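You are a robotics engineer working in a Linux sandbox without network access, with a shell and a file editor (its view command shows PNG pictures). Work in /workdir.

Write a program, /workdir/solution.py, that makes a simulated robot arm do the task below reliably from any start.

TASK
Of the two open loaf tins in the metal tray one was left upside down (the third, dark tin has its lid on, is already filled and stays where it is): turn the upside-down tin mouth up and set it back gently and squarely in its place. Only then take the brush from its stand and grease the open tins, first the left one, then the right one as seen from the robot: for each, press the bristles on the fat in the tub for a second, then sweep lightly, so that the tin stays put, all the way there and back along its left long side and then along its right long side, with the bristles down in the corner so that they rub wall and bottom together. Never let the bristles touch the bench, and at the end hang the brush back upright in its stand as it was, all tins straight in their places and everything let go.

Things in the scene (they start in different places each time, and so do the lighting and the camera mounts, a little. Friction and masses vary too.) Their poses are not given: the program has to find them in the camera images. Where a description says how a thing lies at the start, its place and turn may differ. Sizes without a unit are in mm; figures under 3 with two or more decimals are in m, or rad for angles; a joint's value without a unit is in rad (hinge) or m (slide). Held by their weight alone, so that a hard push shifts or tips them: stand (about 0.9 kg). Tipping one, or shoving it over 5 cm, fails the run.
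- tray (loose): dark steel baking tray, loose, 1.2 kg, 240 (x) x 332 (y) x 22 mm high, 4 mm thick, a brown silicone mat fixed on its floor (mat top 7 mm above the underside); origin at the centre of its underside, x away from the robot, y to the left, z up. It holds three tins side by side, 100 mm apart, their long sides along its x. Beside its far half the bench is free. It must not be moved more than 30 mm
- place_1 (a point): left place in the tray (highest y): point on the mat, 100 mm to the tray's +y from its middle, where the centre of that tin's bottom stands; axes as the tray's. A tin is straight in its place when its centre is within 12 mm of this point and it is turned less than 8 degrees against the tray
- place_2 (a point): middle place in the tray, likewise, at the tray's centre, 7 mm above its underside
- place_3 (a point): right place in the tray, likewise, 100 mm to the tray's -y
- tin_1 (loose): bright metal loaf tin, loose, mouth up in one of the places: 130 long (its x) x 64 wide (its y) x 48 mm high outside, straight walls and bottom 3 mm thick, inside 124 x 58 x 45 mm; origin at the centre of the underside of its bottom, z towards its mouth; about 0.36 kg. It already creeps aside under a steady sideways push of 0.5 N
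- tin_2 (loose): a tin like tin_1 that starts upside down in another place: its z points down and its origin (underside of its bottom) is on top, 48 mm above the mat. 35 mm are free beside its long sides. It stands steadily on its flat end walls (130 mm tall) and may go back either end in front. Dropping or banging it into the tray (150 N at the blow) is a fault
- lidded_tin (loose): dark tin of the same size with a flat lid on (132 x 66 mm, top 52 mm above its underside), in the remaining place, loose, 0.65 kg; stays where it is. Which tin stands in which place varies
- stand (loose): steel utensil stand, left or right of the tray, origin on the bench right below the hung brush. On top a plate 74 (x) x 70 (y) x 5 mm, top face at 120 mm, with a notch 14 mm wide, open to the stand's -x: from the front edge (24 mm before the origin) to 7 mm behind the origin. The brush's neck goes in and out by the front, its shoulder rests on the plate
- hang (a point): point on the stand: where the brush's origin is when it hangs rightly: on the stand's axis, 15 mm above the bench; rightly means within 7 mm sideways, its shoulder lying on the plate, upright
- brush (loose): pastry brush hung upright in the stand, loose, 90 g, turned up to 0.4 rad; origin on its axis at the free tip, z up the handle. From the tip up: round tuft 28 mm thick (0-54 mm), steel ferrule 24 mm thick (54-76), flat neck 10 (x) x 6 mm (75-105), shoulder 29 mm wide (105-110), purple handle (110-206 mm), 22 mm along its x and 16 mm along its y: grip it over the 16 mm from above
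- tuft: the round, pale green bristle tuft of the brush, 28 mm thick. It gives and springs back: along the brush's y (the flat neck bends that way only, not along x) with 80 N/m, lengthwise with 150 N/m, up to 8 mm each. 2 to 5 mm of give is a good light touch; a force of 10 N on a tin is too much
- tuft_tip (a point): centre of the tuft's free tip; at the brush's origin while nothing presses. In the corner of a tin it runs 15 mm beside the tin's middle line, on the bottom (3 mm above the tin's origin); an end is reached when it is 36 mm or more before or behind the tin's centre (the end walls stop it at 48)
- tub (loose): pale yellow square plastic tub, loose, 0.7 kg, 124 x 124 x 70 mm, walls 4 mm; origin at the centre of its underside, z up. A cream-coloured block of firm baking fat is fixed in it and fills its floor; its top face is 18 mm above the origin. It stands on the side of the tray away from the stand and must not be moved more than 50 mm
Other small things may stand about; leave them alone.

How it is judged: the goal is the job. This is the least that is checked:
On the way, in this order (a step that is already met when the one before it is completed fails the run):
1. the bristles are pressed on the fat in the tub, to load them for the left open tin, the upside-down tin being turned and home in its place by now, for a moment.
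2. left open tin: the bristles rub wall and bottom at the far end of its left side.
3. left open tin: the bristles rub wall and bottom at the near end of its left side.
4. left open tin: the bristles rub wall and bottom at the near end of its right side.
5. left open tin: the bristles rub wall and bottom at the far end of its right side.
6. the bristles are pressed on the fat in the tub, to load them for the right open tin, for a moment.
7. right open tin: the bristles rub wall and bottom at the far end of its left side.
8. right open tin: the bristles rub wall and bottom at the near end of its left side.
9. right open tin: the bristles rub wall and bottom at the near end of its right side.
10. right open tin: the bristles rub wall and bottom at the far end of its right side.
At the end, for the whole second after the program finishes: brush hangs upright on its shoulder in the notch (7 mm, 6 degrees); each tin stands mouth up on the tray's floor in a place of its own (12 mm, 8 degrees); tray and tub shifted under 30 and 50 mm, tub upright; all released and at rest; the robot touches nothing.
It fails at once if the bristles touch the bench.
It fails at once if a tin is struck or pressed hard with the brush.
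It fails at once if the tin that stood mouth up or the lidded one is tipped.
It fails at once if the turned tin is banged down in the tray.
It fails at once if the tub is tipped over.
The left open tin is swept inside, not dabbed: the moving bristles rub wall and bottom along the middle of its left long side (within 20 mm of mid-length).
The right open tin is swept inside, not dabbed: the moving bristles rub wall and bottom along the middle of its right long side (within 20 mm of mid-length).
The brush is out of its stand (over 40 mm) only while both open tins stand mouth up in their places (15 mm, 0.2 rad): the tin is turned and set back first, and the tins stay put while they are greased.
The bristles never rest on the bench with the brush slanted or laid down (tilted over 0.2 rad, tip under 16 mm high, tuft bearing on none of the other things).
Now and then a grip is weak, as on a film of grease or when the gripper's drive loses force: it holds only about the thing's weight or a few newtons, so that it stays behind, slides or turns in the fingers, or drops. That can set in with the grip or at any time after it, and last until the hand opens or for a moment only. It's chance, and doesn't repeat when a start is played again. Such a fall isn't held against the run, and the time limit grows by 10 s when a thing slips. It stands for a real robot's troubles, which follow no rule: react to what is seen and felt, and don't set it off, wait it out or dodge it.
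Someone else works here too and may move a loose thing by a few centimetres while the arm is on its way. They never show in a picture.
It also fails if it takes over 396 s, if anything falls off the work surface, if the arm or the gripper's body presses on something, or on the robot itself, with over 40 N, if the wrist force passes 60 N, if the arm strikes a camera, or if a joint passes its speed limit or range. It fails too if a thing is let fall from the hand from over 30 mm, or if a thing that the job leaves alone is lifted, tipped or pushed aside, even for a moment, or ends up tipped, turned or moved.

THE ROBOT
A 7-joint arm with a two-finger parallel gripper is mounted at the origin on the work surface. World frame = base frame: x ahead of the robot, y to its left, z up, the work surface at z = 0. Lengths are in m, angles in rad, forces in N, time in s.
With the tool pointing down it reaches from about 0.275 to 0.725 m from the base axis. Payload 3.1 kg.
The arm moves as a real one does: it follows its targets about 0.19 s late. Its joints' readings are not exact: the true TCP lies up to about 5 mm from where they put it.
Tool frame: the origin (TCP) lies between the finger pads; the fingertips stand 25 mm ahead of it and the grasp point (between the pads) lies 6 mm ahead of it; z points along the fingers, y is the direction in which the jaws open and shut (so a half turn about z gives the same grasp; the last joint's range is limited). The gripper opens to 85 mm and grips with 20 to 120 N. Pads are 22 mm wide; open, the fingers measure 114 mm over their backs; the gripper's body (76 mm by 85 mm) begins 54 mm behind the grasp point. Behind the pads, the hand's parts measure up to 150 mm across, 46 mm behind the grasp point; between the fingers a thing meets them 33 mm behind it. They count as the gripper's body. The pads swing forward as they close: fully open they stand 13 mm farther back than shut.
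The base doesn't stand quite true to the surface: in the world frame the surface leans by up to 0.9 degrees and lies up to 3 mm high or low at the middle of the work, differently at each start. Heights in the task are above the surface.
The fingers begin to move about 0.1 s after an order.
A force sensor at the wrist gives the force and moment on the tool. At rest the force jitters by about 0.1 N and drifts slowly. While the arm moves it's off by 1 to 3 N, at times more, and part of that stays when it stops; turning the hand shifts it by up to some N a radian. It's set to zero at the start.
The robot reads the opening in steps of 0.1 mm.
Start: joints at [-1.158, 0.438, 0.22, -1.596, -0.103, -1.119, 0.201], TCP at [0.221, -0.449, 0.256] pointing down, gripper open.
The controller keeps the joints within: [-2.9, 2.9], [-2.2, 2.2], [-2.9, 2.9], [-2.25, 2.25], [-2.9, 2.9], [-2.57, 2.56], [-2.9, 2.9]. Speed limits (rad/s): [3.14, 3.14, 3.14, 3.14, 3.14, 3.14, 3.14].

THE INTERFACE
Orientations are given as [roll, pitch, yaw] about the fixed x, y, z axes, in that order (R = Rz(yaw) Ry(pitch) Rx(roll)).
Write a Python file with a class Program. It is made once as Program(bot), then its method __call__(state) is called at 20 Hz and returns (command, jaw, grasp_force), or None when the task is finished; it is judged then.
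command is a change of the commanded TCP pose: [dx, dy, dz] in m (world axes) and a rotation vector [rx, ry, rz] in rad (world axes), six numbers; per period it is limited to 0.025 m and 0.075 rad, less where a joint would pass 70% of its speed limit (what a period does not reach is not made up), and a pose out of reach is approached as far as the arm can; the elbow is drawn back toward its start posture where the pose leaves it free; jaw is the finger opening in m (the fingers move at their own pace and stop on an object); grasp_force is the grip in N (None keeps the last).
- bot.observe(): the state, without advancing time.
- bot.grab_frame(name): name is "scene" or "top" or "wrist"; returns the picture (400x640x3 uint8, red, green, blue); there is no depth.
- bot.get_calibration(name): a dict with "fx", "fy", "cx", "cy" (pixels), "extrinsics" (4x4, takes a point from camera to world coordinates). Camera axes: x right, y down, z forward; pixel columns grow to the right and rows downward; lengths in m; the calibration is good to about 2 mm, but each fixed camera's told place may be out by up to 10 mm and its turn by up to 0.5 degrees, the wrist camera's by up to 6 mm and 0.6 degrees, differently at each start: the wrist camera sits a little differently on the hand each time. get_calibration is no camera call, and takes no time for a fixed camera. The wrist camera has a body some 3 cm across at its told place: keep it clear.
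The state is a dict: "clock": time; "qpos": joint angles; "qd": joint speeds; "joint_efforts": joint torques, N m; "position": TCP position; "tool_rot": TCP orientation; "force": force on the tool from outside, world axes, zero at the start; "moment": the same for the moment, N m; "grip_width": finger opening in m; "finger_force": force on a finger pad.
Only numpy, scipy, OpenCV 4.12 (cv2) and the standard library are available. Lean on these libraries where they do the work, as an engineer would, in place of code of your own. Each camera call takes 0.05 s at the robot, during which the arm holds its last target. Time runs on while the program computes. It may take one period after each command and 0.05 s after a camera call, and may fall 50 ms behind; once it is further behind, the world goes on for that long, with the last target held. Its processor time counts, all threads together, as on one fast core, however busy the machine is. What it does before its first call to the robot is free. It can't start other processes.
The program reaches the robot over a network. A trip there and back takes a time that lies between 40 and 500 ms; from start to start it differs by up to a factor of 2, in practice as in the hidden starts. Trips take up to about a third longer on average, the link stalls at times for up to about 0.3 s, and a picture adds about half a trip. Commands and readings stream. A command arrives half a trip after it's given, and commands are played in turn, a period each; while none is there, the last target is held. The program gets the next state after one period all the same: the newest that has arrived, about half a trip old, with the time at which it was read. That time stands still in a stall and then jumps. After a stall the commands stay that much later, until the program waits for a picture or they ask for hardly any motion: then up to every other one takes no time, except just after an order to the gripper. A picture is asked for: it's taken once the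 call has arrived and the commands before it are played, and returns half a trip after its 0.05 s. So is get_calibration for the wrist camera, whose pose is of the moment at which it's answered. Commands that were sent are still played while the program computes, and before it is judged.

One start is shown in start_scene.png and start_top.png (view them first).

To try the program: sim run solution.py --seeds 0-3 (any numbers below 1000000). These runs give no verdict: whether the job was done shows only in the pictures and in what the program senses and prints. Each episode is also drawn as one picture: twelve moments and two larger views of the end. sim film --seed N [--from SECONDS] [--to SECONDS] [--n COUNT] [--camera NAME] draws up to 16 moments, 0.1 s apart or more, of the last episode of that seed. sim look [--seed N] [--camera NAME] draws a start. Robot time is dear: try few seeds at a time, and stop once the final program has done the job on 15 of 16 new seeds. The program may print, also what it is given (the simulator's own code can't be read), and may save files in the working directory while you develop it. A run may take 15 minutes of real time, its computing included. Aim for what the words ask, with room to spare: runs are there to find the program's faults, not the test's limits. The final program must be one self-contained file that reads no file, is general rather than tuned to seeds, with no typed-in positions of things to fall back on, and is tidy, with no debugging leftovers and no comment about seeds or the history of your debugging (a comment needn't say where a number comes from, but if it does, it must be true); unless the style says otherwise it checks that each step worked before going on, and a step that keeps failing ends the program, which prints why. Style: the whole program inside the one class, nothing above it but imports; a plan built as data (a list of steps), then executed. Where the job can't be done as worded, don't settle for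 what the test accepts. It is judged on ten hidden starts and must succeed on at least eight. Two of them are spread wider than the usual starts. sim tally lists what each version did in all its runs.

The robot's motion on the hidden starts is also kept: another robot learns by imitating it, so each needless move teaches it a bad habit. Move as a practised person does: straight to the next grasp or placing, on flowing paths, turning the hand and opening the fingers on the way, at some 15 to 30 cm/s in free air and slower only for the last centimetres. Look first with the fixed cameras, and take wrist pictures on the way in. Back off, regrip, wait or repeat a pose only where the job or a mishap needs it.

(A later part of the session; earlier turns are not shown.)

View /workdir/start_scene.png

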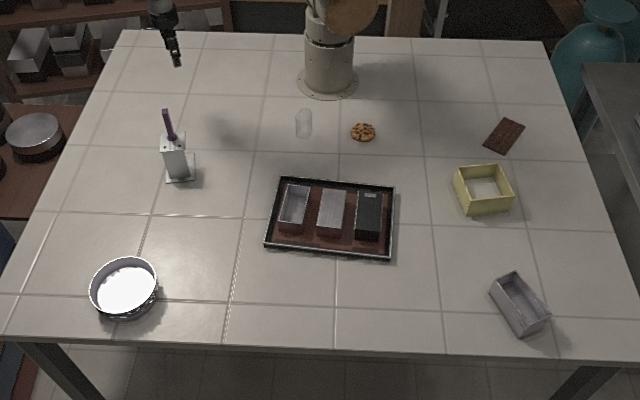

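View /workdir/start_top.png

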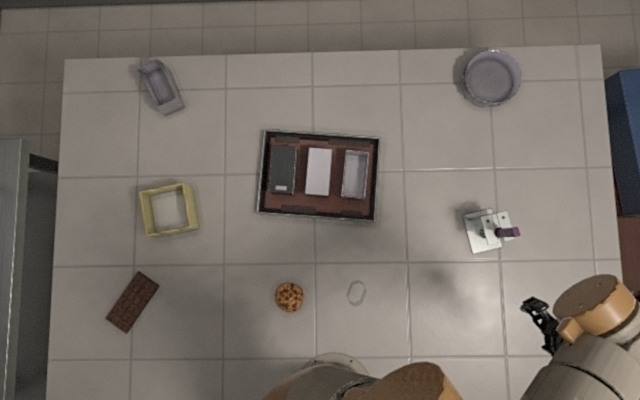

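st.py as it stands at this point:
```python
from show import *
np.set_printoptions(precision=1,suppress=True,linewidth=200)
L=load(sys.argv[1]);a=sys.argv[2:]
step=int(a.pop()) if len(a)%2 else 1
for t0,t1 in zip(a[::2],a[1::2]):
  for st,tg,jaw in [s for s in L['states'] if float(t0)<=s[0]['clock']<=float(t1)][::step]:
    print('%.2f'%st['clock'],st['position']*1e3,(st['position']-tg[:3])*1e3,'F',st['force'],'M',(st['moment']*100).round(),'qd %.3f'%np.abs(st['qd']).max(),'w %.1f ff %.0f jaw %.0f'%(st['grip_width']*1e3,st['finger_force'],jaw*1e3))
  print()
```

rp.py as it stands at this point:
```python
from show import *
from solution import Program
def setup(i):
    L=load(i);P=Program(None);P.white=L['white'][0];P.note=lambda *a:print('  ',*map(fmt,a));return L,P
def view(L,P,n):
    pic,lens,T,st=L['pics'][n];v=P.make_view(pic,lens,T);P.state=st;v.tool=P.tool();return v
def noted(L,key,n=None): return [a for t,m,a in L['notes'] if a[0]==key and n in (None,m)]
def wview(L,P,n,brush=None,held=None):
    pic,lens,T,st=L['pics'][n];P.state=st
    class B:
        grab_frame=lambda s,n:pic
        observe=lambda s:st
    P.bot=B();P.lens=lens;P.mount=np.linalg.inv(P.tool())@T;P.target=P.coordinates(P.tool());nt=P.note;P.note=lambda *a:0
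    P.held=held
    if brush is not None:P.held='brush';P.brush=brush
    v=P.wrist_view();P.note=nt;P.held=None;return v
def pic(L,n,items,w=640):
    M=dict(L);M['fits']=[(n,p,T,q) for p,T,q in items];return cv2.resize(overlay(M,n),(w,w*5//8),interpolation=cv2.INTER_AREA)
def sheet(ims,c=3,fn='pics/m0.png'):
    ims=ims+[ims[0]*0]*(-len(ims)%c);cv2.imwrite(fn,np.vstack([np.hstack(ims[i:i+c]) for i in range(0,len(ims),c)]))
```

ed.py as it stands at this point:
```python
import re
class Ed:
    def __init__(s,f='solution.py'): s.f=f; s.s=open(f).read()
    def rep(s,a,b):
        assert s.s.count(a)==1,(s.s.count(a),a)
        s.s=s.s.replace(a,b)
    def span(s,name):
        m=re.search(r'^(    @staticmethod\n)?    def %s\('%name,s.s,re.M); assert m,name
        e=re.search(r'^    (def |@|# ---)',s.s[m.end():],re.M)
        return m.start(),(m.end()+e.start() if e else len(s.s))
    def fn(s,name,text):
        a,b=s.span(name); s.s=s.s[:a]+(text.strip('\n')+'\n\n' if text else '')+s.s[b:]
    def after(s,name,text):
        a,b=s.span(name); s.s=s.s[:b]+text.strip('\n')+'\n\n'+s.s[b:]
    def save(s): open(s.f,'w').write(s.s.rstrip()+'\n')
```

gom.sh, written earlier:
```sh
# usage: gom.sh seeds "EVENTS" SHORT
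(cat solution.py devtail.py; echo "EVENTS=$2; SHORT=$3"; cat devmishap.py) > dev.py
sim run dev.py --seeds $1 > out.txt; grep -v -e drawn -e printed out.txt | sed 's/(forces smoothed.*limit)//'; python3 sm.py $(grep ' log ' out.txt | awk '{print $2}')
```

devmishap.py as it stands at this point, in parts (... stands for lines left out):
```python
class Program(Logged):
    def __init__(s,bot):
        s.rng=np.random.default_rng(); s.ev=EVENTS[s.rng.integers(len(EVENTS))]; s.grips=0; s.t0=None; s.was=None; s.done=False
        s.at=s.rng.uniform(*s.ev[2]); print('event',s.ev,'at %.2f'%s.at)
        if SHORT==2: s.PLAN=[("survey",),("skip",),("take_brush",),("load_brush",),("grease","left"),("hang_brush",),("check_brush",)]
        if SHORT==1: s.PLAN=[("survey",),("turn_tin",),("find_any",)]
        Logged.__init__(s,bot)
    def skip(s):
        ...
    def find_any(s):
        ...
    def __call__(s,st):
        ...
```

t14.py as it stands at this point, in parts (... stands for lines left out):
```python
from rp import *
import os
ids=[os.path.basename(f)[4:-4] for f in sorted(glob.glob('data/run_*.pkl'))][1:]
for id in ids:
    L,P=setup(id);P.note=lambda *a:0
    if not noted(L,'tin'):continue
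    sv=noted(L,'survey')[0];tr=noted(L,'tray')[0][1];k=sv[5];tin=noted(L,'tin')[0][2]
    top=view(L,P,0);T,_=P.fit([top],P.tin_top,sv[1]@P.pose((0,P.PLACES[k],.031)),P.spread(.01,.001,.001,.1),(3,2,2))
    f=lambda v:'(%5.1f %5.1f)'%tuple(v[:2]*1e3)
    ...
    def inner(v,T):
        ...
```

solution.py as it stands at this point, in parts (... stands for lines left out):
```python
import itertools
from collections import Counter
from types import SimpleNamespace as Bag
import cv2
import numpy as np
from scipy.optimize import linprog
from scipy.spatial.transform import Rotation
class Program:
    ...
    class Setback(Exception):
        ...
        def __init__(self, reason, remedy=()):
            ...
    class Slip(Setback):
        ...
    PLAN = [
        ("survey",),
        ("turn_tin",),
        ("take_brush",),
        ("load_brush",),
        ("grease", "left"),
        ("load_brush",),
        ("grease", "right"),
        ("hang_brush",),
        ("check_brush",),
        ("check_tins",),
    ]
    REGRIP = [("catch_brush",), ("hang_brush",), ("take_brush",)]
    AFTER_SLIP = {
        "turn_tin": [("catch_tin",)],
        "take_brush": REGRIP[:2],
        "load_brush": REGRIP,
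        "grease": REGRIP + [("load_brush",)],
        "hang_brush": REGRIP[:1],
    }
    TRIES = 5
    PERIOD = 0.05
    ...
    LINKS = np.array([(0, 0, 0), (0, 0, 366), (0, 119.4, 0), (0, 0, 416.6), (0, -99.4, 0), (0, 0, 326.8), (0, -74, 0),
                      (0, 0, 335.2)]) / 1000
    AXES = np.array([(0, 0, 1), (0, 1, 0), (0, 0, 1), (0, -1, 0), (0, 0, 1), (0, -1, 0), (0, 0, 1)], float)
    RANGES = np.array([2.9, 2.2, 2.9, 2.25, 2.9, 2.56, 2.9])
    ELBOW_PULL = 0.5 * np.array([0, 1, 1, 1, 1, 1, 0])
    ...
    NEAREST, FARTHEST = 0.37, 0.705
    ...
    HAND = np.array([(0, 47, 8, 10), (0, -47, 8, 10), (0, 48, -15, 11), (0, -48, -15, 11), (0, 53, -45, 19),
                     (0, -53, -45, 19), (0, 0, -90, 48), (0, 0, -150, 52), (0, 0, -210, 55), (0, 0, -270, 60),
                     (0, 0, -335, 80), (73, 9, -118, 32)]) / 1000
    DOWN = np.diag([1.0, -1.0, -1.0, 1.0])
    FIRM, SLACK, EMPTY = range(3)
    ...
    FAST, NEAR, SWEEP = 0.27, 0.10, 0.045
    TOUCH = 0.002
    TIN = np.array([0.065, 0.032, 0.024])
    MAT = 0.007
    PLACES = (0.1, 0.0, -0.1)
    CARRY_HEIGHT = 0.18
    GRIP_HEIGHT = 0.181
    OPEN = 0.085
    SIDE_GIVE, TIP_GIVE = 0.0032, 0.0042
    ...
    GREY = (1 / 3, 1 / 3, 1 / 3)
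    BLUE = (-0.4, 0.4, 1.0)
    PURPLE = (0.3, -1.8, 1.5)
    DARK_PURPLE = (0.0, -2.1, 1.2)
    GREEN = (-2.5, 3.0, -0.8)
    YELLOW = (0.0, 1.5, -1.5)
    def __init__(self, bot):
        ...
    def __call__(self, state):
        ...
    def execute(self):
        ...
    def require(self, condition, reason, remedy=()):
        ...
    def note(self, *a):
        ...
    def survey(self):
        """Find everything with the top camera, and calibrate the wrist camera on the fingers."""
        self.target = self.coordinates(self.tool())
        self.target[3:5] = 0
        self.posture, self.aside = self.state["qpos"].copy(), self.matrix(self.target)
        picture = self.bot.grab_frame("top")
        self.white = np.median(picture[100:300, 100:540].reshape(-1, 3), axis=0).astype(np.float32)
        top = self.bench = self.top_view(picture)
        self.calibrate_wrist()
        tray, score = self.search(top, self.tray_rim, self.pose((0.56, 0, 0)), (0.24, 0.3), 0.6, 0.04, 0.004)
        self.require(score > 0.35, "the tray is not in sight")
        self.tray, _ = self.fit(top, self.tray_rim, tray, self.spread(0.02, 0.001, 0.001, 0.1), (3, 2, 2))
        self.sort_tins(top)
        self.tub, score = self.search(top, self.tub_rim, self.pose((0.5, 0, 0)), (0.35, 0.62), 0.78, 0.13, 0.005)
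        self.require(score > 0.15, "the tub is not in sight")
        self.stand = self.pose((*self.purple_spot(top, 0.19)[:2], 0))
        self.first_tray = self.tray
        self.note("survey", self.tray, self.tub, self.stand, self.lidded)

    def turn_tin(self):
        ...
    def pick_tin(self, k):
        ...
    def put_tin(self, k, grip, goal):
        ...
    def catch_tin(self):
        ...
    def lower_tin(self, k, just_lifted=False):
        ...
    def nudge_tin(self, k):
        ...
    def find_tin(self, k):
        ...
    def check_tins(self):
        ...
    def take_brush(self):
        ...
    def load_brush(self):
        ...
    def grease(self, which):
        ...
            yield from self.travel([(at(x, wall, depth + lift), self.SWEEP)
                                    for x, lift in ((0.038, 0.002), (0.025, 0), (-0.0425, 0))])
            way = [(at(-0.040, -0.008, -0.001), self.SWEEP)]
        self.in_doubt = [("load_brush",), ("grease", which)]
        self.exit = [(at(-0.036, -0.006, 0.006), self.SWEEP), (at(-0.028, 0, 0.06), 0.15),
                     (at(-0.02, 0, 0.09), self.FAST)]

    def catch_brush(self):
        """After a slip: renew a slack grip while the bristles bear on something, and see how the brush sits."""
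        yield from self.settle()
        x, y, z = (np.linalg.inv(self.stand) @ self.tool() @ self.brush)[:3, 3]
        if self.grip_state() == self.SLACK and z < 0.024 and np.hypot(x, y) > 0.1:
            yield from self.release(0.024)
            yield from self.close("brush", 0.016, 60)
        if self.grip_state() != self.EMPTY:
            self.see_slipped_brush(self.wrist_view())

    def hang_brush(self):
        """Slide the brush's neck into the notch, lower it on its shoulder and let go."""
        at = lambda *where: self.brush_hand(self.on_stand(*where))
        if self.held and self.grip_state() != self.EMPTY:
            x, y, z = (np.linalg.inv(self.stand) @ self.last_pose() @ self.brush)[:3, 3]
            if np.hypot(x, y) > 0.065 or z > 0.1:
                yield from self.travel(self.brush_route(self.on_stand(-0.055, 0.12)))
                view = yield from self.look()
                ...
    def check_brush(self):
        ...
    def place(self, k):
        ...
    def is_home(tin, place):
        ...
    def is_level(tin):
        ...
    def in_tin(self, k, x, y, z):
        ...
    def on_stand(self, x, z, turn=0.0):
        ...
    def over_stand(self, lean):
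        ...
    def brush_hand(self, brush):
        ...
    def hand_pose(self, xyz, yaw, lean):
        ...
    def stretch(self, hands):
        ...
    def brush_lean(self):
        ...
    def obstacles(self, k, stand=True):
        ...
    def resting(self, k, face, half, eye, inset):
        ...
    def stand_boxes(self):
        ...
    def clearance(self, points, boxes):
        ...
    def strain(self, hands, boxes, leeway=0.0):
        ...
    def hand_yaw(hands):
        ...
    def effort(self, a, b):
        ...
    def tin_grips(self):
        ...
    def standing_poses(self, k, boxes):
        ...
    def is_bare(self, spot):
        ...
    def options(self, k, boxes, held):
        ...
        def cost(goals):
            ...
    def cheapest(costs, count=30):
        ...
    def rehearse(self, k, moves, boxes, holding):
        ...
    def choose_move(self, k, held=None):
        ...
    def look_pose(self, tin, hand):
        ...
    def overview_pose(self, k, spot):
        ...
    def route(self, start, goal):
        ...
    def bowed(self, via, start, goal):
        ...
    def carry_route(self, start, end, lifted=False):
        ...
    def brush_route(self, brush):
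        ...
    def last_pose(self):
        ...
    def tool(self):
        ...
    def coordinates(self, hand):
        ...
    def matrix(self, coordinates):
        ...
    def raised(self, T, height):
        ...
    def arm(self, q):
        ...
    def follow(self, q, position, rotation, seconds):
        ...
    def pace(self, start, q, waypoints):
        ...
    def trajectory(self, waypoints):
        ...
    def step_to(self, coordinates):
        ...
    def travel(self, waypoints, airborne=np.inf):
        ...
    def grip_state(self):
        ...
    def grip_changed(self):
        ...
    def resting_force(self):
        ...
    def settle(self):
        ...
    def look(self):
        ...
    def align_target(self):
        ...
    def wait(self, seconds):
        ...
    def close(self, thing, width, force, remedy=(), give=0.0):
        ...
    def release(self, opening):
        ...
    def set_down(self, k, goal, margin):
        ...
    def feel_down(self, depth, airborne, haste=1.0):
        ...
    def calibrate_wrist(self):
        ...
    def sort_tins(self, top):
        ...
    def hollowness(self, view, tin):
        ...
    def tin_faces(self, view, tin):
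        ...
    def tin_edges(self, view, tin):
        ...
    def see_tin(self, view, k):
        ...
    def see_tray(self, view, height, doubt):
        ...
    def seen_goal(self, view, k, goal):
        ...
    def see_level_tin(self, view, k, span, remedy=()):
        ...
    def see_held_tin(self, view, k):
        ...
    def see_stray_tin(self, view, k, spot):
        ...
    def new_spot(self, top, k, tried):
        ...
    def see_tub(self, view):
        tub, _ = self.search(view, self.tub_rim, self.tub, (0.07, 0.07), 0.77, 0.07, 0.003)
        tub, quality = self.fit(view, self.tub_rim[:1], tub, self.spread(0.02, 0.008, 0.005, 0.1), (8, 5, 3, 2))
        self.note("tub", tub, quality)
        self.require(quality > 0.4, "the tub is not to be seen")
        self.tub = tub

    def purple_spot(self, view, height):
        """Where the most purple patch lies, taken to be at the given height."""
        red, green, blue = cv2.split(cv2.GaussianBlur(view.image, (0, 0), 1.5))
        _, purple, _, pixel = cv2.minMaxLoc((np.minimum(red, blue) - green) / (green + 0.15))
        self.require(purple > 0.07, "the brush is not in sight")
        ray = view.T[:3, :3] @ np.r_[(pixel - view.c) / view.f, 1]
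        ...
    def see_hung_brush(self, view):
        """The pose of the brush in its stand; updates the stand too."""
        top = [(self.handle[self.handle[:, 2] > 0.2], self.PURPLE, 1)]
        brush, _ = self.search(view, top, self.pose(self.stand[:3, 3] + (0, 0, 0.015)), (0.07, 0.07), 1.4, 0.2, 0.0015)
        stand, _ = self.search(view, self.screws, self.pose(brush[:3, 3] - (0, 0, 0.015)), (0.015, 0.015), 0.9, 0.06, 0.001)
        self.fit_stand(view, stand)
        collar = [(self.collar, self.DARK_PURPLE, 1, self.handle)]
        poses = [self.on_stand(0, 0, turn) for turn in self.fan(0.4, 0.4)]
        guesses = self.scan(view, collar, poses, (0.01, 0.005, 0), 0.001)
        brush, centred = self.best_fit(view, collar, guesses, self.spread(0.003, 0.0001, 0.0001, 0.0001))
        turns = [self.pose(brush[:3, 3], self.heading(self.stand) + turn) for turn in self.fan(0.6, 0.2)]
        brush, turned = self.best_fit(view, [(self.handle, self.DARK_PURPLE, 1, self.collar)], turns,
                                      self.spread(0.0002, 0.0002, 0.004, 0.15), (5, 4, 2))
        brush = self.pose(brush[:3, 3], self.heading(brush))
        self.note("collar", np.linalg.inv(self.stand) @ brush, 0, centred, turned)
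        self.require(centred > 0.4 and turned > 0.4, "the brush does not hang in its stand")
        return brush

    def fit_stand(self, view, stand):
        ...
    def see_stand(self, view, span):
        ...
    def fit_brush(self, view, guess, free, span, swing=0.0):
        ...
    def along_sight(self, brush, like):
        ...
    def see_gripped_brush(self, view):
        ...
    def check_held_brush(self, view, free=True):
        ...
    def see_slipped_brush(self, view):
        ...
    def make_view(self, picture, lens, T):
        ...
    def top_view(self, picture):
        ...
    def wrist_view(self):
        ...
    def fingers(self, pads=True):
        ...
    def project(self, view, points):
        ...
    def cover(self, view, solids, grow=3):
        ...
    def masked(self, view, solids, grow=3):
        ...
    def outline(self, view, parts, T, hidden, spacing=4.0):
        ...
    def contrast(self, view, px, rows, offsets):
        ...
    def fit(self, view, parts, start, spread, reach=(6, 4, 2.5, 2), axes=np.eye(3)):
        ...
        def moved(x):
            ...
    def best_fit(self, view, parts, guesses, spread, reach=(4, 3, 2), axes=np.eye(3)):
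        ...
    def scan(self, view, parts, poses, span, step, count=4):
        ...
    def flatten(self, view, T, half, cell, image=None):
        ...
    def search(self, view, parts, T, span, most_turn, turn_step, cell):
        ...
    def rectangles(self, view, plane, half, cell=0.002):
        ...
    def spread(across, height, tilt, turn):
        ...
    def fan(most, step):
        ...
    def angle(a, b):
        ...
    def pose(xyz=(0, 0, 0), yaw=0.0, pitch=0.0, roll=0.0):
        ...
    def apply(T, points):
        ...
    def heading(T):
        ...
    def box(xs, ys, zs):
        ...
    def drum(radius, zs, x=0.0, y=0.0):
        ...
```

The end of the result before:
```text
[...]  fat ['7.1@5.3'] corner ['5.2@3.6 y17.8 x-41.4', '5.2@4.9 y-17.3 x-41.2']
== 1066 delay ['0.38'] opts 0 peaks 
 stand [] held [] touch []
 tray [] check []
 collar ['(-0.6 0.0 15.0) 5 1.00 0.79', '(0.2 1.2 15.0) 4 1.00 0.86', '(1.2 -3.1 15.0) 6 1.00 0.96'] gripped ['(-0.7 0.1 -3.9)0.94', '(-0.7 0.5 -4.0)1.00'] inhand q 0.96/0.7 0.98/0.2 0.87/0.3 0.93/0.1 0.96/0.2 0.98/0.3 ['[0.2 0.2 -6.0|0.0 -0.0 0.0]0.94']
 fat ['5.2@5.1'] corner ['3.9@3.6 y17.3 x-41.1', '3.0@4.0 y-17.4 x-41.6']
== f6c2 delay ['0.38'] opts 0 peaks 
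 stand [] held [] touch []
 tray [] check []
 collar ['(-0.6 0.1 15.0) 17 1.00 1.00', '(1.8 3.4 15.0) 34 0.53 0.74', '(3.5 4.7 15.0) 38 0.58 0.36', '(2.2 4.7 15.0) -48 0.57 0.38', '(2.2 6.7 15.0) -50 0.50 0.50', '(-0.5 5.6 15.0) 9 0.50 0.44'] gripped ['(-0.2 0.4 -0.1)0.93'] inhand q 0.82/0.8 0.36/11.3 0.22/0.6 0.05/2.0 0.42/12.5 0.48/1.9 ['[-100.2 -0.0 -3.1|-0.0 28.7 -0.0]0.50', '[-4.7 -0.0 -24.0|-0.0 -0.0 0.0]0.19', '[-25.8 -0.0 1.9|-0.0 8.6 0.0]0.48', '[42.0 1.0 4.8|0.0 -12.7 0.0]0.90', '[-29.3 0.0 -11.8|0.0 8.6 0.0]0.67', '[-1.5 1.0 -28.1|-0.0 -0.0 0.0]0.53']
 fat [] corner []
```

```bash
cd /workdir && python3 st.py f6c2 12.4 26 8 | cut -c1-30,50-; python3 - <<'E'
from rp import *
L=load('f6c2');sheet([overlay(L,n,1,False) for n in range(5,17)],3)
E
```

View /workdir/pics/m0.png

```text
12.42 [425.  273.8 319.3] [  4-0.6 -1.5 -0.7] M [-2.  1. -1.] qd 0.491 w 15.3 ff 60 jaw 0
12.82 [420.6 166.1 314.2] [  4 0.   0.3 -0. ] M [-0. -0.  1.] qd 0.552 w 15.3 ff 60 jaw 0
13.22 [416.2  59.  309. ] [ 1.3 -1.3  0.4] M [-7.  3. -1.] qd 0.517 w 16.1 ff 0 jaw 0
13.62 [414.4  27.3 305.8] [-0.5 -0.5 -0.2] M [-0. -0.  0.] qd 0.040 w 16.1 ff 0 jaw 0
14.72 [414.5  26.1 304.1] [ -1-0.5  0.1  0.3] M [-1.  0. -1.] qd 0.022 w 16.1 ff 0 jaw 0
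15.12 [417.4  57.6 308.7] [  -F [ 0.6 -1.   0.6] M [-4.  5. -0.] qd 0.693 w 16.1 ff 0 jaw 0
15.53 [423.4 160.2 322. ] [  -F [-0.4 -0.3 -1.1] M [ 4. 16.  0.] qd 0.912 w 16.1 ff 0 jaw 0
15.93 [429.1 267.3 336.4] [  -F [ 0.3  0.7 -0.9] M [11. 25.  2.] qd 0.780 w 16.1 ff 0 jaw 0
16.32 [434.5 373.1 348.5] [ -1-1.2  0.5 -0.5] M [14. 39.  2.] qd 0.435 w 16.1 ff 0 jaw 0
16.73 [435.  413.7 352.1] [-0.  -0.2  0.1] M [11. 45. -1.] qd 0.085 w 16.1 ff 0 jaw 0
18.71 [435.7 414.  352.2] [ 3.4  0.2  0.6] M [10. 44.  0.] qd 0.019 w 16.1 ff 0 jaw 0
19.11 [432.3 416.1 352.3] [2.80.3 -0.5] M [11. 51.  0.] qd 0.474 w 16.1 ff 0 jaw 0
20.48 [429.8 415.4 351.3] [-0.6 -0.2 -0. ] M [13. 53. -1.] qd 0.003 w 16.1 ff 0 jaw 0
20.88 [427.9 417.7 349.5] [-6.4  0.1  0.5] M [15. 49.  3.] qd 0.474 w 16.1 ff 0 jaw 0
21.27 [434.3 414.7 350. ] [-0.4 -0.   0.1] M [ 9. 35.  2.] qd 0.218 w 16.1 ff 0 jaw 0
22.66 [434.7 413.1 352.6] [ 3.6  0.2 -0. ] M [ 9. 36. -2.] qd 0.007 w 16.1 ff 0 jaw 0
23.06 [432.4 412.6 360.7] [ 2.4  0.5  0.3] M [ 9. 46. -2.] qd 0.384 w 16.1 ff 0 jaw 0
24.43 [429.7 414.4 365.7] [-0.4 -0.4  0.2] M [10. 50.  1.] qd 0.003 w 16.1 ff 0 jaw 0
24.82 [429.7 414.4 367. ] [ -1-0.1 -0.3 -0.4] M [16. 54.  4.] qd 0.158 w 16.1 ff 0 jaw 0
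25.23 [429.9 414.5 392.2] [-1.1 -0.1  0.2] M [ 8. 50. -1.] qd 0.037 w 16.1 ff 0 jaw 0
```

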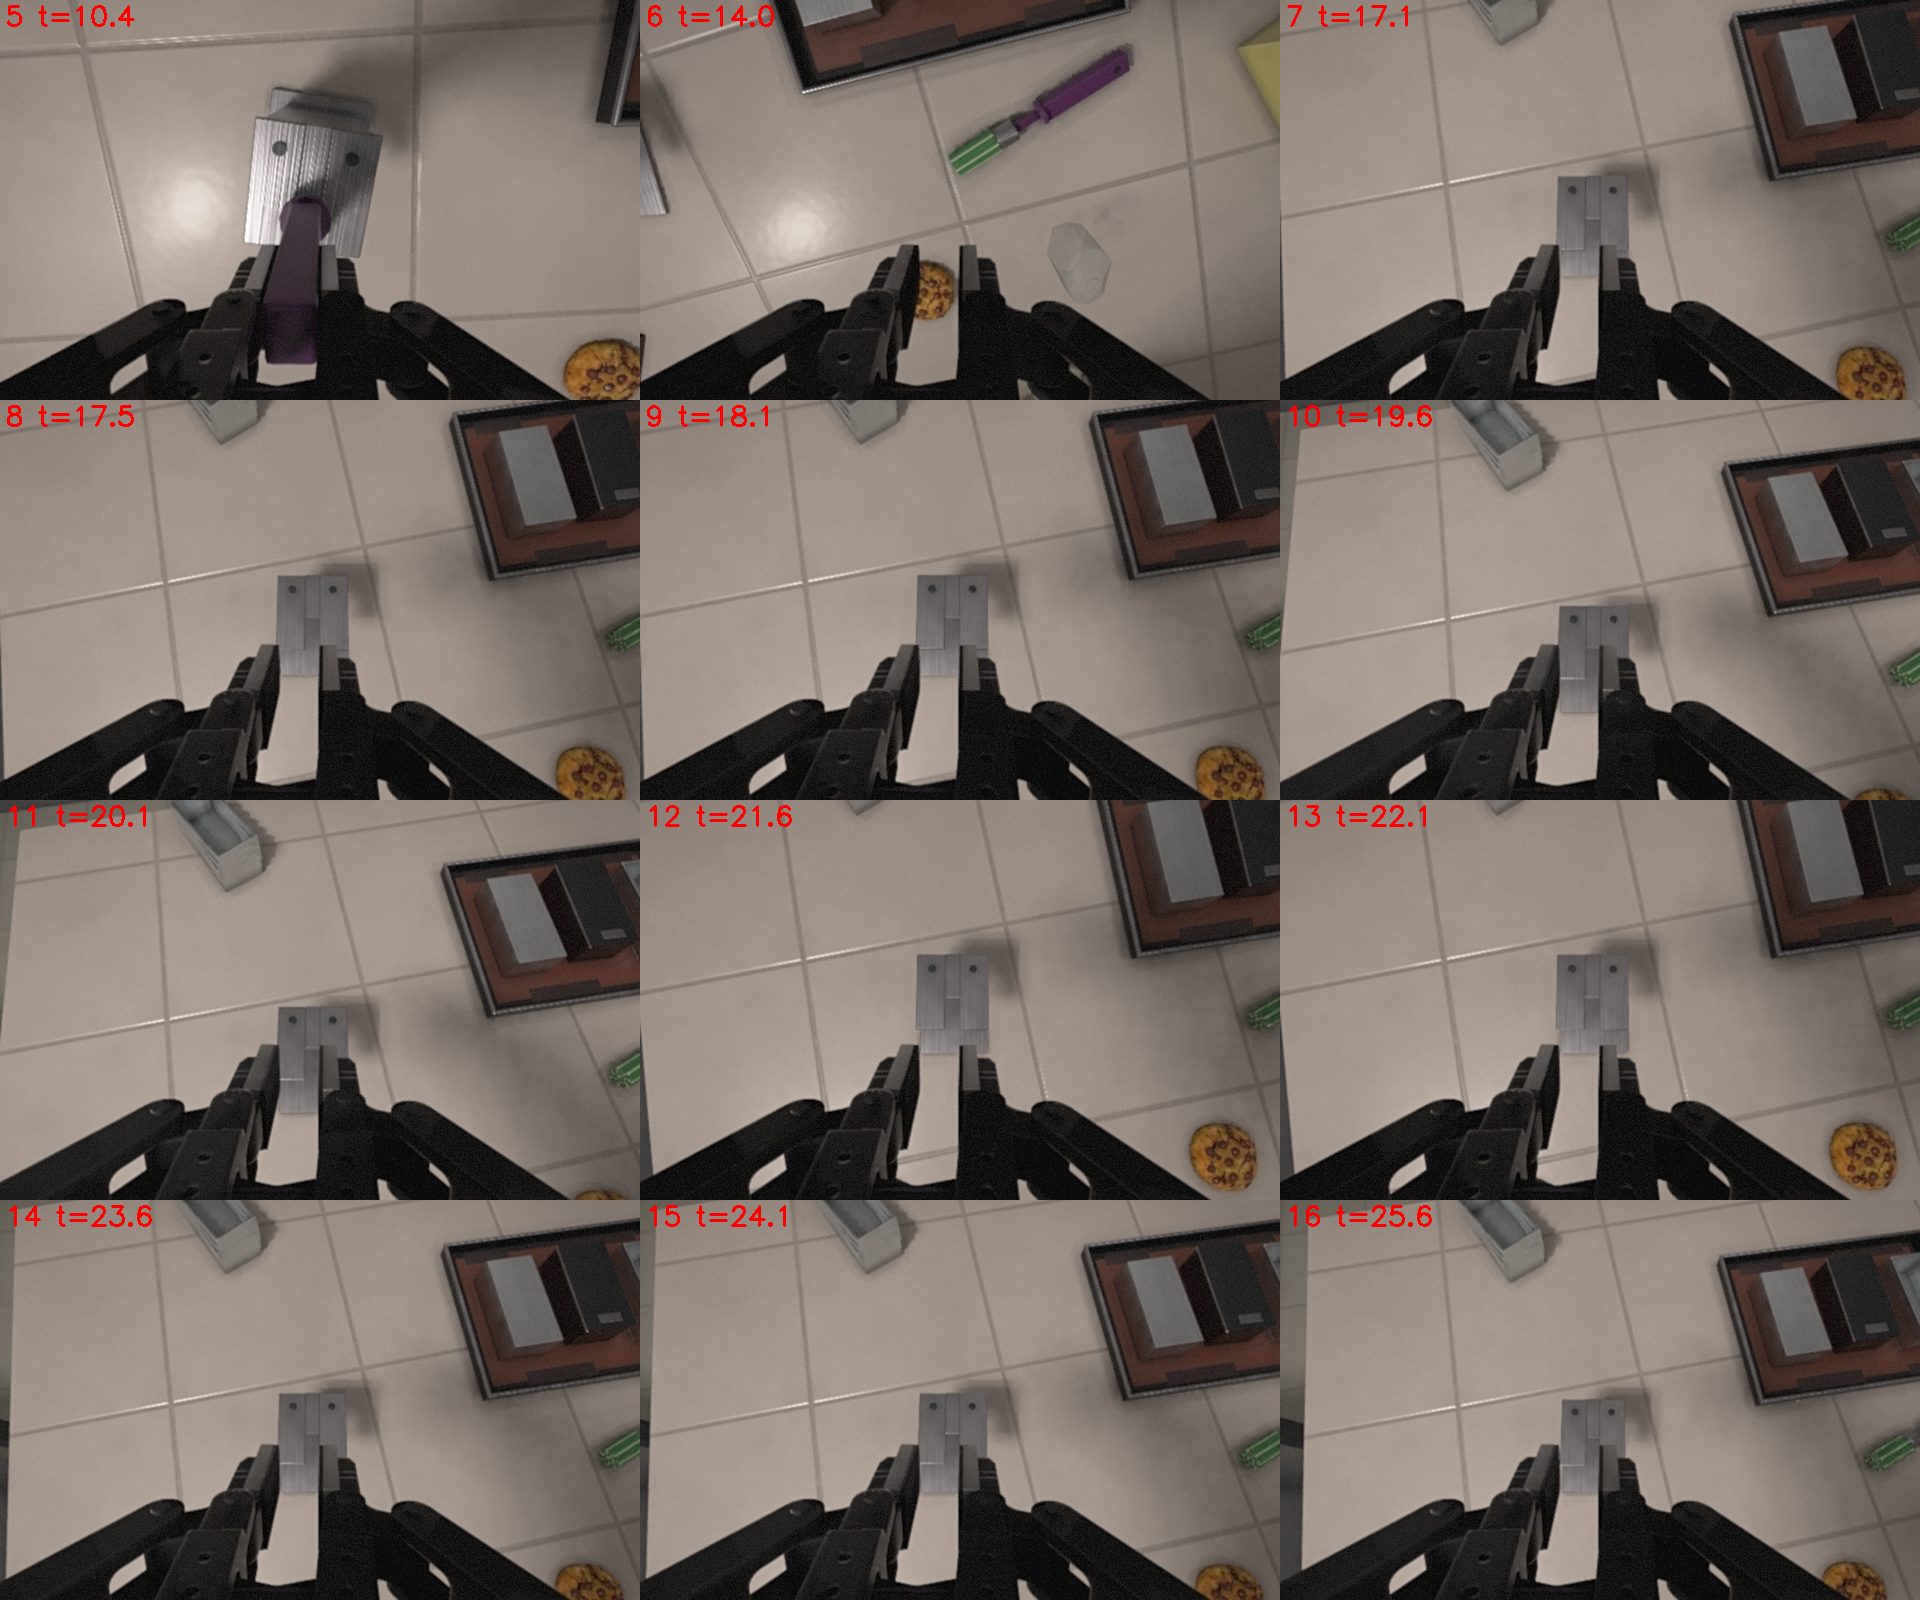

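```bash
cd /workdir && python3 - <<'E'
from ed import Ed
e=Ed()
e.fn('catch_brush','''
    def catch_brush(self):
        """After a slip: renew a slack grip while the bristles bear on something, and see how the brush sits."""
        yield from self.settle()
        x, y, z = (np.linalg.inv(self.stand) @ self.tool() @ self.brush)[:3, 3]
        if self.grip_state() == self.EMPTY:
            self.require(np.hypot(x, y) < 0.02, "the brush has dropped out of the hand")
            return
        if self.grip_state() == self.SLACK and z < 0.024 and np.hypot(x, y) > 0.1:
            yield from self.release(0.024)
            yield from self.close("brush", 0.016, 60)
        self.see_slipped_brush(self.wrist_view())
''')
e.rep("centred > 0.4 and turned > 0.4","centred > 0.7 and turned > 0.5")
e.save()
s=open('devmishap.py').read()
s=s.replace("s.ev=EVENTS[s.rng.integers(len(EVENTS))]","s.ev=EVENTS[s.ticket()%len(EVENTS)]").replace('''    def skip''','''    def ticket(s):
        for i in range(99):
            try: os.mkdir('data/ticket%d'%i); return i
            except OSError: pass
    def skip''')
open('devmishap.py','w').write(s)
E
sed -i '2i rmdir data/ticket* 2>/dev/null' gom.sh
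sh gom.sh 14-17 "[(1,.0005,(17,19),60),(1,.00085,(3,5),.08),(1,.00068,(17,19),1.5),(1,.0005,(3,4),60)]" 2
```

```text
seed 14: ran (77.97 s, 3.17 s of it while the program computed)
  peaks : {'wrist_N': 17.32, 'joint_speed': 0.26}
    event (1, 0.0005, (17, 19), 60) at 17.35
    log 816a
    26.9 s, grease: the grip gives way
    Done.
seed 15: ran (68.39 s, 3.32 s of it while the program computed)
  peaks : {'wrist_N': 6.43, 'joint_speed': 0.25}
    event (1, 0.0005, (3, 4), 60) at 3.91
    log 6ed4
    13.0 s, load_brush: the grip gives way
    24.4 s, take_brush: the grip gives way
    Done.
seed 16: ran (68.73 s, 3.28 s of it while the program computed)
  peaks : {'wrist_N': 6.52, 'joint_speed': 0.27}
    event (1, 0.00085, (3, 5), 0.08) at 4.64
    log 4aec
    13.3 s, load_brush: the grip gives way
    26.0 s, take_brush: the grip gives way
    Done.
seed 17: ran (78.81 s, 3.83 s of it while the program computed)
  peaks : {'wrist_N': 7.4, 'joint_speed': 0.27}
    event (1, 0.00068, (17, 19), 1.5) at 17.60
    log 41b2
    26.7 s, grease: the grip gives way
    33.1 s, hang_brush: the brush has moved in the fingers
    Done.
4 run
== 816a delay ['0.43'] opts 0 peaks 41.5:18
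 stand [] held [] touch []
 tray [] check []
 collar ['(-0.3 0.3 15.0) -22 1.00 0.78', '(0.9 1.5 15.0) -23 1.00 0.96', '(0.6 0.4 15.0) -21 1.00 0.93'] gripped ['(-0.5 0.2 -0.2)0.94', '(-1.1 -0.0 -0.2)0.97'] inhand q 0.94/1.5 0.77/0.2 0.75/0.4 0.91/0.8 0.79/0.6 0.97/1.4 0.81/0.1 0.70/0.6 0.91/0.5 0.91/0.3 0.81/0.5 ['[-0.3 -0.7 -3.1|0.0 -0.1 -0.0]0.91']
 fat ['8.4@4.9', '5.1@4.8'] corner ['4.6@4.1 y19.7 x-41.5', '7.0@3.6 y19.4 x-41.4', '5.7@3.8 y-17.5 x-41.2']
== 6ed4 delay ['0.42'] opts 0 peaks 
 stand [] held [] touch []
 tray [] check []
 collar ['(-0.0 0.1 15.0) -10 1.00 1.00', '(-0.1 -0.1 15.0) -11 1.00 0.83', '(-0.6 0.8 15.0) -12 1.00 0.83', '(0.8 -0.5 15.0) -12 1.00 0.96'] gripped ['(-0.4 0.5 -1.9)1.00', '(-0.3 0.6 -1.8)1.00', '(-0.7 1.0 -5.2)1.00'] inhand q 1.00/0.7 0.95/0.4 1.00/0.2 0.92/0.2 0.85/0.4 1.00/0.1 0.96/0.1 0.92/0.4 ['[-0.5 0.2 0.4|0.1 0.2 -0.0]0.98', '[0.1 0.1 1.8|0.0 0.2 0.0]1.00']
 fat ['5.7@5.1'] corner ['5.4@2.8 y17.8 x-41.4', '4.2@5.3 y-17.6 x-41.1']
== 4aec delay ['0.38'] opts 0 peaks 
 stand [] held [] touch []
 tray [] check []
 collar ['(-0.4 0.0 15.0) 4 1.00 0.89', '(0.7 -2.7 15.0) 3 1.00 0.76', '(1.2 1.5 15.0) 2 0.93 0.83', '(1.1 -3.6 15.0) 3 1.00 1.00'] gripped ['(-0.4 0.2 -3.3)0.94', '(-0.3 0.6 -3.1)0.93', '(-1.2 0.3 -3.2)0.96'] inhand q 0.97/1.3 0.96/0.2 0.96/1.0 0.96/0.3 0.81/0.5 0.93/0.6 0.93/0.6 0.98/0.8 ['[-0.9 -0.3 -8.8|-0.1 0.0 0.0]1.00', '[-0.4 -0.1 -5.4|-0.0 -0.2 0.0]0.97']
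 fat ['3.6@5.1'] corner ['4.2@3.5 y17.4 x-41.2', '4.6@3.9 y-17.5 x-41.5']
== 41b2 delay ['0.38'] opts 0 peaks 
 stand [] held [] touch []
 tray [] check []
 collar ['(-0.4 0.1 15.0) 16 1.00 1.00', '(0.9 -2.3 15.0) 12 0.94 1.00', '(0.8 -2.2 15.0) 12 1.00 1.00'] gripped ['(-0.4 0.3 -1.0)0.92', '(-1.4 0.3 -0.5)0.97'] inhand q 0.95/1.1 0.78/1.1 0.81/0.1 0.82/0.1 0.38/1.0 0.65/0.5 0.95/1.0 0.79/0.9 0.77/0.5 0.85/0.6 0.90/0.6 0.93/0.3 ['[24.6 -1.7 -12.4|-0.5 -5.8 0.0]0.69', '[-6.7 -0.8 2.1|-0.2 3.6 -0.0]0.63']
 fat ['8.0@5.0', '5.2@4.8'] corner ['2.3@3.4 y16.9 x-40.5', '1.4@3.2 y16.5 x-40.7', '3.6@3.9 y-17.2 x-42.0']
```

```bash
cd /workdir && python3 st.py 6ed4 23.2 26.5 2 | cut -c1-28,48-; python3 st.py 4aec 24.2 27.5 2| cut -c1-28,48-; python3 st.py 816a 40.5 42 2
```

```text
23.21 [393.8 313.2 201. ] [-0.6 -0.2  0.4] M [ 2. 17.  1.] qd 0.023 w 55.0 ff 0 jaw 0
23.31 [393.8 313.3 200.6] [-0.9 -0.   0.4] M [ 1. 16.  1.] qd 0.009 w 55.0 ff 0 jaw 0
23.40 [393.8 313.3 200.5] [-0.8 -0.1  0. ] M [-1. 17.  1.] qd 0.008 w 53.5 ff 0 jaw 0
23.51 [393.8 313.1 200.3] [-0.8 -0.2  0.1] M [-0. 18.  1.] qd 0.004 w 38.0 ff 0 jaw 0
23.61 [393.8 313.  200.2] [-0.5 -0.   0. ] M [ 0. 16.  1.] qd 0.006 w 23.0 ff 0 jaw 0
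23.71 [393.9 312.9 200.2] [-0.7 -0.   1.2] M [ 6. 16.  1.] qd 0.012 w 15.2 ff 61 jaw 0
24.32 [393.5 312.5 199.7] [-0.6 -0.   0.5] M [ 0. 14. -0.] qd 0.003 w 16.0 ff 6 jaw 0
24.42 [393.5 312.5 199.7] [-0.9 -0.   0.6] M [-2. 12. -1.] qd 0.003 w 16.0 ff 6 jaw 0
24.96 [393.3 312.3 199.6] [-0.5  0.   0.1] M [ 2. 15.  0.] qd 0.005 w 16.0 ff 6 jaw 0
25.06 [393.1 312.5 199.6] [ 0.5  0.1  0.3] M [-2. 16.  1.] qd 0.002 w 16.0 ff 6 jaw 0
25.17 [393.1 312.6 199.6] [0  0.1  0.2] M [-4. 16.  1.] qd 0.004 w 16.0 ff 6 jaw 0
25.27 [393.1 312.6 199.7] [0  0.1  0.1] M [-1. 17.  1.] qd 0.010 w 16.0 ff 6 jaw 0
25.37 [393.3 313.  199.8] [0 -0.3 -0.3] M [-2. 20. -0.] qd 0.027 w 16.0 ff 6 jaw 0
25.47 [393.5 313.9 200.2] [1  0.  -0.1] M [-2. 20. -0.] qd 0.042 w 16.0 ff 6 jaw 0
25.57 [393.8 314.9 200.7] [1  0.1  0.4] M [ 4. 17.  2.] qd 0.047 w 16.0 ff 6 jaw 0
25.67 [393.2 314.1 200.2] [0  0.3  0.6] M [ 9. 13.  1.] qd 0.036 w 16.0 ff 6 jaw 85
25.77 [392.7 313.2 199.7] [0  0.4  0.8] M [ 7. 15.  4.] qd 0.013 w 16.0 ff 6 jaw 85
25.86 [392.7 312.9 199.7] [0  0.3  0.8] M [ 9. 15.  2.] qd 0.004 w 16.0 ff 6 jaw 85
25.97 [392.6 312.6 199.6] [0  0.2  0.3] M [-1. 17.  4.] qd 0.009 w 18.4 ff 0 jaw 85
26.07 [392.5 312.4 199.5] [ 0.7  0.1  0.3] M [-1. 18.  3.] qd 0.004 w 33.0 ff 0 jaw 85
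26.17 [392.5 312.3 199.5] [ 0.7  0.2  0.1] M [-1. 18.  2.] qd 0.003 w 47.9 ff 0 jaw 85
26.26 [392.5 312.3 199.6] [ 0.8  0.3  0.2] M [-2. 17.  2.] qd 0.004 w 61.4 ff 0 jaw 85
26.37 [392.5 312.2 199.6] [  [-0.6  0.2  0.1] M [-2. 19.  2.] qd 0.004 w 76.5 ff 0 jaw 85
26.47 [392.5 312.2 199.6] [  [-0.6  0.2  0.1] M [-2. 18.  2.] qd 0.005 w 84.9 ff 0 jaw 85

24.21 [416.2 255.7 213.7] [-.7 0.4 0.2] M [-1.  7.  2.] qd 0.217 w 55.0 ff 0 jaw 55
24.31 [417.  253.8 207.2] [ .  0.5 0.3] M [-5.  7.  1.] qd 0.140 w 55.0 ff 0 jaw 55
24.41 [416.9 254.3 203.9] [ 0.7  0.9 -0.1] M [-1.  8.  1.] qd 0.067 w 55.0 ff 0 jaw 0
24.51 [416.9 255.1 202.8] [ 0.2  0.5 -0. ] M [0. 7. 1.] qd 0.029 w 55.0 ff 0 jaw 0
24.61 [416.9 255.4 202.5] [ 0.   0.6  0.4] M [-1.  8.  0.] qd 0.018 w 55.0 ff 0 jaw 0
24.71 [416.8 255.4 202.3] [ .4 0.8 0.2] M [-1.  9.  1.] qd 0.018 w 54.5 ff 0 jaw 0
24.81 [416.6 255.2 202. ] [ .3 0.7 0.1] M [-1.  6.  0.] qd 0.016 w 40.5 ff 0 jaw 0
24.91 [416.5 254.9 201.8] [ .5 0.7 0.3] M [-2.  8.  1.] qd 0.015 w 25.5 ff 0 jaw 0
25.01 [416.2 255.3 201.7] [-1.2  1.4 -0.1] M [ 7. -2.  1.] qd 0.015 w 15.3 ff 60 jaw 0
25.55 [416.  255.2 201.7] [-.9 1.4 6.6] M [ 22. -18.   2.] qd 0.006 w 15.3 ff 61 jaw 0
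25.65 [416.  255.2 201.7] [-.7 1.4 6.7] M [ 25. -18.   3.] qd 0.003 w 15.3 ff 61 jaw 0
25.75 [416.  255.2 201.7] [ .8 1.4 6.7] M [ 22. -17.   2.] qd 0.005 w 15.3 ff 61 jaw 0
25.85 [415.7 255.3 201.5] [ .2 1.8 1.5] M [26. -2.  1.] qd 0.018 w 15.5 ff 42 jaw 0
25.95 [415.2 255.1 201.1] [ 0.   0.9 -0.4] M [10. 14.  1.] qd 0.018 w 16.0 ff 6 jaw 0
26.05 [416.3 256.1 202.1] [ 0.6  0.2 -0.3] M [-3.  5.  0.] qd 0.068 w 16.0 ff 6 jaw 0
26.15 [415.6 256.5 203.2] [ 0.3  0.5 -0.8] M [-4.  6.  2.] qd 0.094 w 16.0 ff 6 jaw 0
26.25 [414.7 257.2 204.5] [-0.7  0.1 -0.7] M [-4.  7.  2.] qd 0.063 w 16.0 ff 6 jaw 0
26.35 [414.7 257.8 206.7] [-1.1  0.7 -1.3] M [1. 8. 0.] qd 0.033 w 15.2 ff 65 jaw 0
26.45 [414.8 258.  208.2] [-0.3  0.7 -0.6] M [1. 9. 1.] qd 0.015 w 15.2 ff 65 jaw 0
26.93 [414.9 258.  209.5] [-  0.7 -0.9] M [1. 6. 1.] qd 0.005 w 15.2 ff 65 jaw 0
27.03 [414.9 258.  209.5] [-0.7  0.8 -0.7] M [0. 7. 2.] qd 0.004 w 15.2 ff 65 jaw 0
27.13 [414.9 258.  209.5] [-0.8  0.6 -0.7] M [-0.  9.  0.] qd 0.003 w 15.2 ff 65 jaw 0
27.23 [414.9 258.  209.6] [-0.6  0.6 -0.7] M [-2.  7.  2.] qd 0.002 w 15.2 ff 65 jaw 0
27.33 [415.  258.1 209.7] [-0.4  0.9 -0.6] M [-1.  7.  1.] qd 0.035 w 15.2 ff 65 jaw 0
27.43 [415.2 258.3 209.9] [-0.5  0.6 -0.8] M [-2.  8.  1.] qd 0.049 w 15.2 ff 65 jaw 0

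40.98 [423.  423.1 196.4] [-0.2  0.5  0.1] F [ 0.8 -2.   6.4] M [-58. -17.  -2.] qd 0.005 w 15.3 ff 60 jaw 0
41.08 [422.9 423.2 196.4] [-0.2  0.7 -0.9] F [ 0.8 -1.9  6.6] M [-57. -17.  -3.] qd 0.004 w 15.3 ff 60 jaw 0
41.17 [423.  423.2 196.4] [-0.1  1.2 -3.2] F [ 0.7 -1.9  6.5] M [-59. -17.  -2.] qd 0.003 w 15.3 ff 60 jaw 0
41.27 [422.9 423.1 196.4] [-0.1  1.9 -6.4] F [ 0.9 -2.1  6.5] M [-60. -20.  -4.] qd 0.004 w 15.3 ff 60 jaw 0
41.38 [422.9 423.2 196.4] [-0.   2.6 -9.2] F [ 1.2 -2.3  7.1] M [-66. -29.  -2.] qd 0.015 w 15.3 ff 61 jaw 0
41.48 [422.9 423.4 196.4] [ -0.    3.1 -10.6] F [ 0.6 -2.2 12.1] M [-74. -16.  -6.] qd 0.162 w 15.3 ff 61 jaw 0
41.58 [423.  423.5 196.4] [  0.1   3.2 -11. ] F [ 0.2 -2.7 16. ] M [-73. -17.  -6.] qd 0.339 w 15.3 ff 62 jaw 0
41.67 [421.9 423.2 196.5] [ -1.    2.9 -10.9] F [ 0.9 -1.2 -1.2] M [-29.  -6.  -1.] qd 0.432 w 15.3 ff 60 jaw 0
41.77 [421.3 423.2 198.3] [-1.6  2.9 -9.1] F [-0.1 -1.  -0.4] M [-26.  -1.   0.] qd 0.388 w 15.3 ff 60 jaw 0
41.88 [421.4 423.1 200.8] [-1.5  2.8 -6.6] F [-0.1 -0.4 -1.6] M [-3.  1.  0.] qd 0.270 w 15.3 ff 60 jaw 0
41.98 [421.5 422.2 203. ] [-1.4  1.9 -4.4] F [-0.1  0.3 -1.5] M [-2.  5.  0.] qd 0.134 w 15.3 ff 60 jaw 0
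```

```bash
cd /workdir && sim film --seed 9 --from 1 --to 31 --n 16 --camera top; python3 show.py 8bf4 survey plate | cut -c1-170
```

View /workdir/pics/part_4_9.png

```text
picture: /workdir/pics/part_4_9.png
0.8 #1 survey [576.6 23.6 -0.7|-0.0 0.0 4.9] [590.0 300.0 0.0|0.0 0.0 0.0] [403.3 -444.5 0.0|0.0 0.0 0.0] 2
31.6 #7 plate [390.6 -482.1 1.7|-0.0 -0.0 -8.0] 1.000
33.6 #9 plate [390.7 -482.3 1.1|-0.0 -0.0 -7.8] 1.000
36.4 #10 plate [390.4 -481.6 1.8|-0.0 -0.0 -7.8] 0.975
87.9 #20 plate [389.1 -480.5 0.2|-0.0 -0.0 -8.0] 1.000
92.5 #21 plate [390.7 -482.3 0.5|-0.0 0.0 -8.2] 1.000
```

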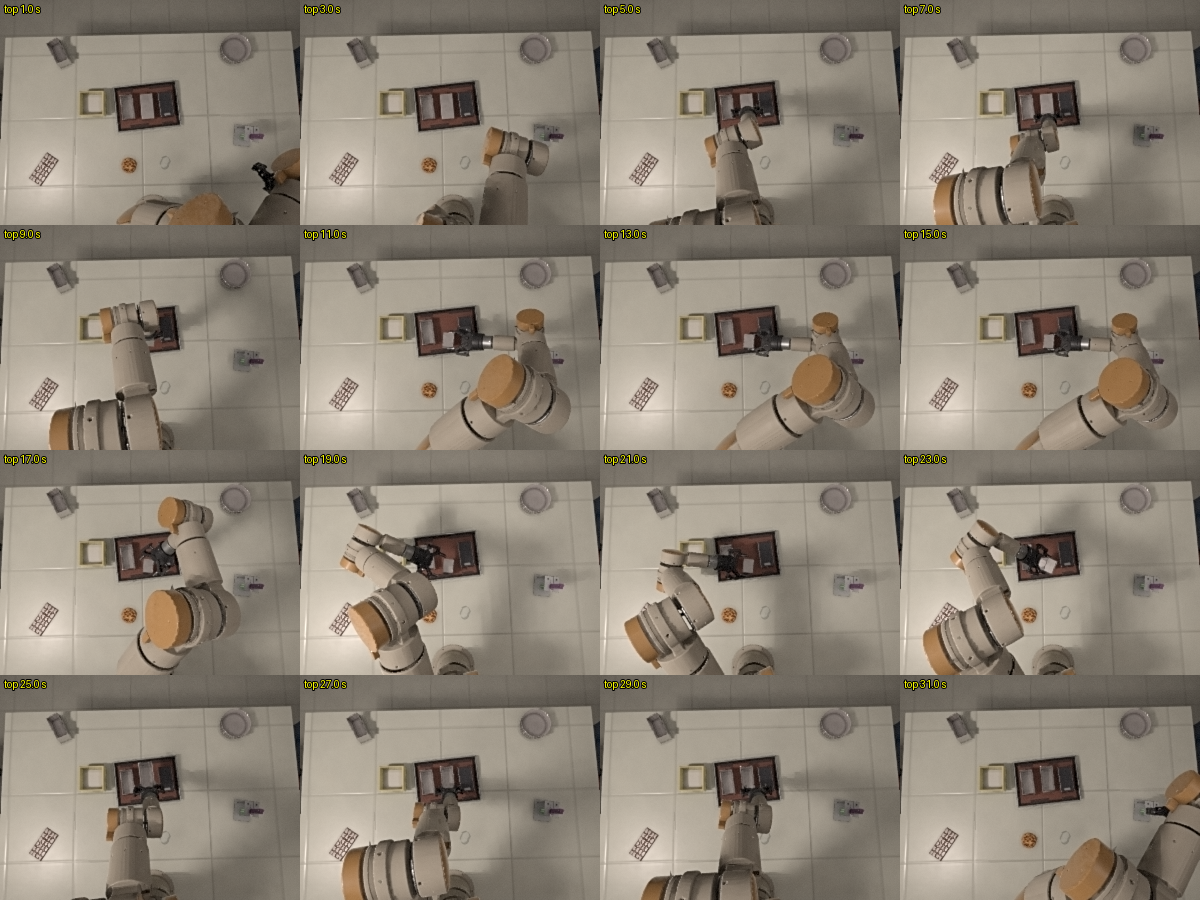

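```bash
cd /workdir && python3 - <<'E'
from ed import Ed
e=Ed()
e.fn('purple_spot','''
    def spot_stand(self, top):
        """The stand's rough place, from where the brush's handle best covers the purple in the top picture."""
        red, green, blue = cv2.split(cv2.GaussianBlur(top.image, (0, 0), 1.0))
        purple = (np.minimum(red, blue) - green) / (green + 0.15)
        _, peak, _, pixel = cv2.minMaxLoc(cv2.GaussianBlur(purple, (0, 0), 1.0))
        self.require(peak > 0.07, "the brush is not in sight")
        ray = top.T[:3, :3] @ np.r_[(pixel - top.c) / top.f, 1]
        stands = [self.pose((*(top.T[:3, 3] + ray * (height - top.T[2, 3]) / ray[2])[:2], 0))
                  for height in np.arange(0.07, 0.24, 0.01)]
        covered = [self.cover(top, [self.apply(stand, self.handle + (0, 0, 0.015))], 0) > 0 for stand in stands]
        return stands[np.argmax([np.minimum(purple[mask], 0.3 * peak).mean() for mask in covered])]
''')
e.rep("self.stand = self.pose((*self.purple_spot(top, 0.19)[:2], 0))","self.stand = self.spot_stand(top)")
e.save()
E
cat > t31.py <<'E'
from rp import *
seen=set()
for f in sorted(glob.glob('data/run_*.pkl')):
    id=f[-8:-4]
    try:L,P=setup(id)
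    except Exception: continue
    s=noted(L,'survey');pl=noted(L,'plate')
    if not s or not pl: continue
    v=view(L,P,0);st=P.spot_stand(v);d=lambda a,b:((a-b)[:2,3]*1e3).round().astype(int)
    print(id,(pl[0][1][:2,3]*1e3).round(),'old',d(s[0][3],pl[0][1]),'new',d(st,pl[0][1]),'tub',*[d(s[0][2],a[1]) for a in noted(L,'tub')],'stand later',d(pl[-1][1],pl[0][1]))
E
python3 t31.py
```

```text
0915 [ 459. -423.] old [ 9 -7] new [8 1] tub [9 1] stand later [1 0]
3849 [ 459. -423.] old [ 9 -7] new [8 1] tub [ 8 -1] [9 0] stand later [0 1]
1378 [492. 357.] old [8 8] new [8 3] tub [13 10] [10 11] stand later [ 0 -1]
1468 [ 465. -279.] old [ 0 10] new [-2 18] tub [-8  7] [-9  8] stand later [0 1]
3589 [375. 337.] old [-3  7] new [-2  3] tub [ 1 16] [ 2 15] stand later [1 0]
9728 [ 384. -376.] old [ 4 -7] new [4 4] tub [-2 -1] [-2 -1] stand later [1 1]
ddb3 [ 391. -482.] old [13 38] new [12 11] tub stand later [0 0]
6a91 [392. 302.] old [-1 10] new [0 4] tub stand later [0 0]
a0c4 [ 449. -450.] old [-3 -7] new [-5  7] tub [-13  -4] [-14  -3] stand later [0 1]
ebfb [ 382. -316.] old [3 5] new [3 8] tub [2 2] [2 2] stand later [8 1]
e9f0 [540. 319.] old [ 9 16] new [ 8 13] tub [ 6 13] [ 5 14] stand later [0 0]
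347b [344. 324.] old [-1  7] new [ 2 -2] tub [4 2] [3 3] stand later [2 0]
6be9 [392. 302.] old [-2 11] new [-1  5] tub [3 9] [ 3 10] stand later [ 0 -2]
8bf4 [ 391. -482.] old [13 38] new [12 11] tub [7 1] [6 2] stand later [0 0]
d9a8 [428. 355.] old [-6 11] new [-5 -3] tub [-1  3] [0 3] stand later [0 1]
0c10 [493. 401.] old [-9 22] new [-11  10] tub [-5 21] stand later [-1  1]
1aa7 [414. 260.] old [-5  3] new [-5 -4] tub stand later [0 0]
2d93 [395. 313.] old [ 2 14] new [2 4] tub [ 4 16] stand later [0 0]
a6c6 [422. 420.] old [-8 20] new [-8  8] tub stand later [-1  0]
1066 [414. 260.] old [-5  3] new [-5 -4] tub [-6  1] stand later [0 0]
9171 [422. 420.] old [-8 20] new [-8  8] tub [ 1 15] stand later [2 0]
e877 [395. 313.] old [ 2 14] new [2 4] tub [ 3 16] stand later [0 0]
f6c2 [493. 401.] old [-9 22] new [-11  10] tub stand later [22 13]
41b2 [493. 401.] old [-9 22] new [-11  10] tub [-5 21] [-5 21] stand later [5 0]
4aec [414. 260.] old [-5  3] new [-5 -4] tub [-6  1] stand later [ 1 -1]
6ed4 [395. 313.] old [ 2 14] new [2 4] tub [ 3 16] stand later [0 0]
816a [422. 420.] old [-8 20] new [-8  8] tub [ 1 14] [ 0 15] stand later [3 0]
```

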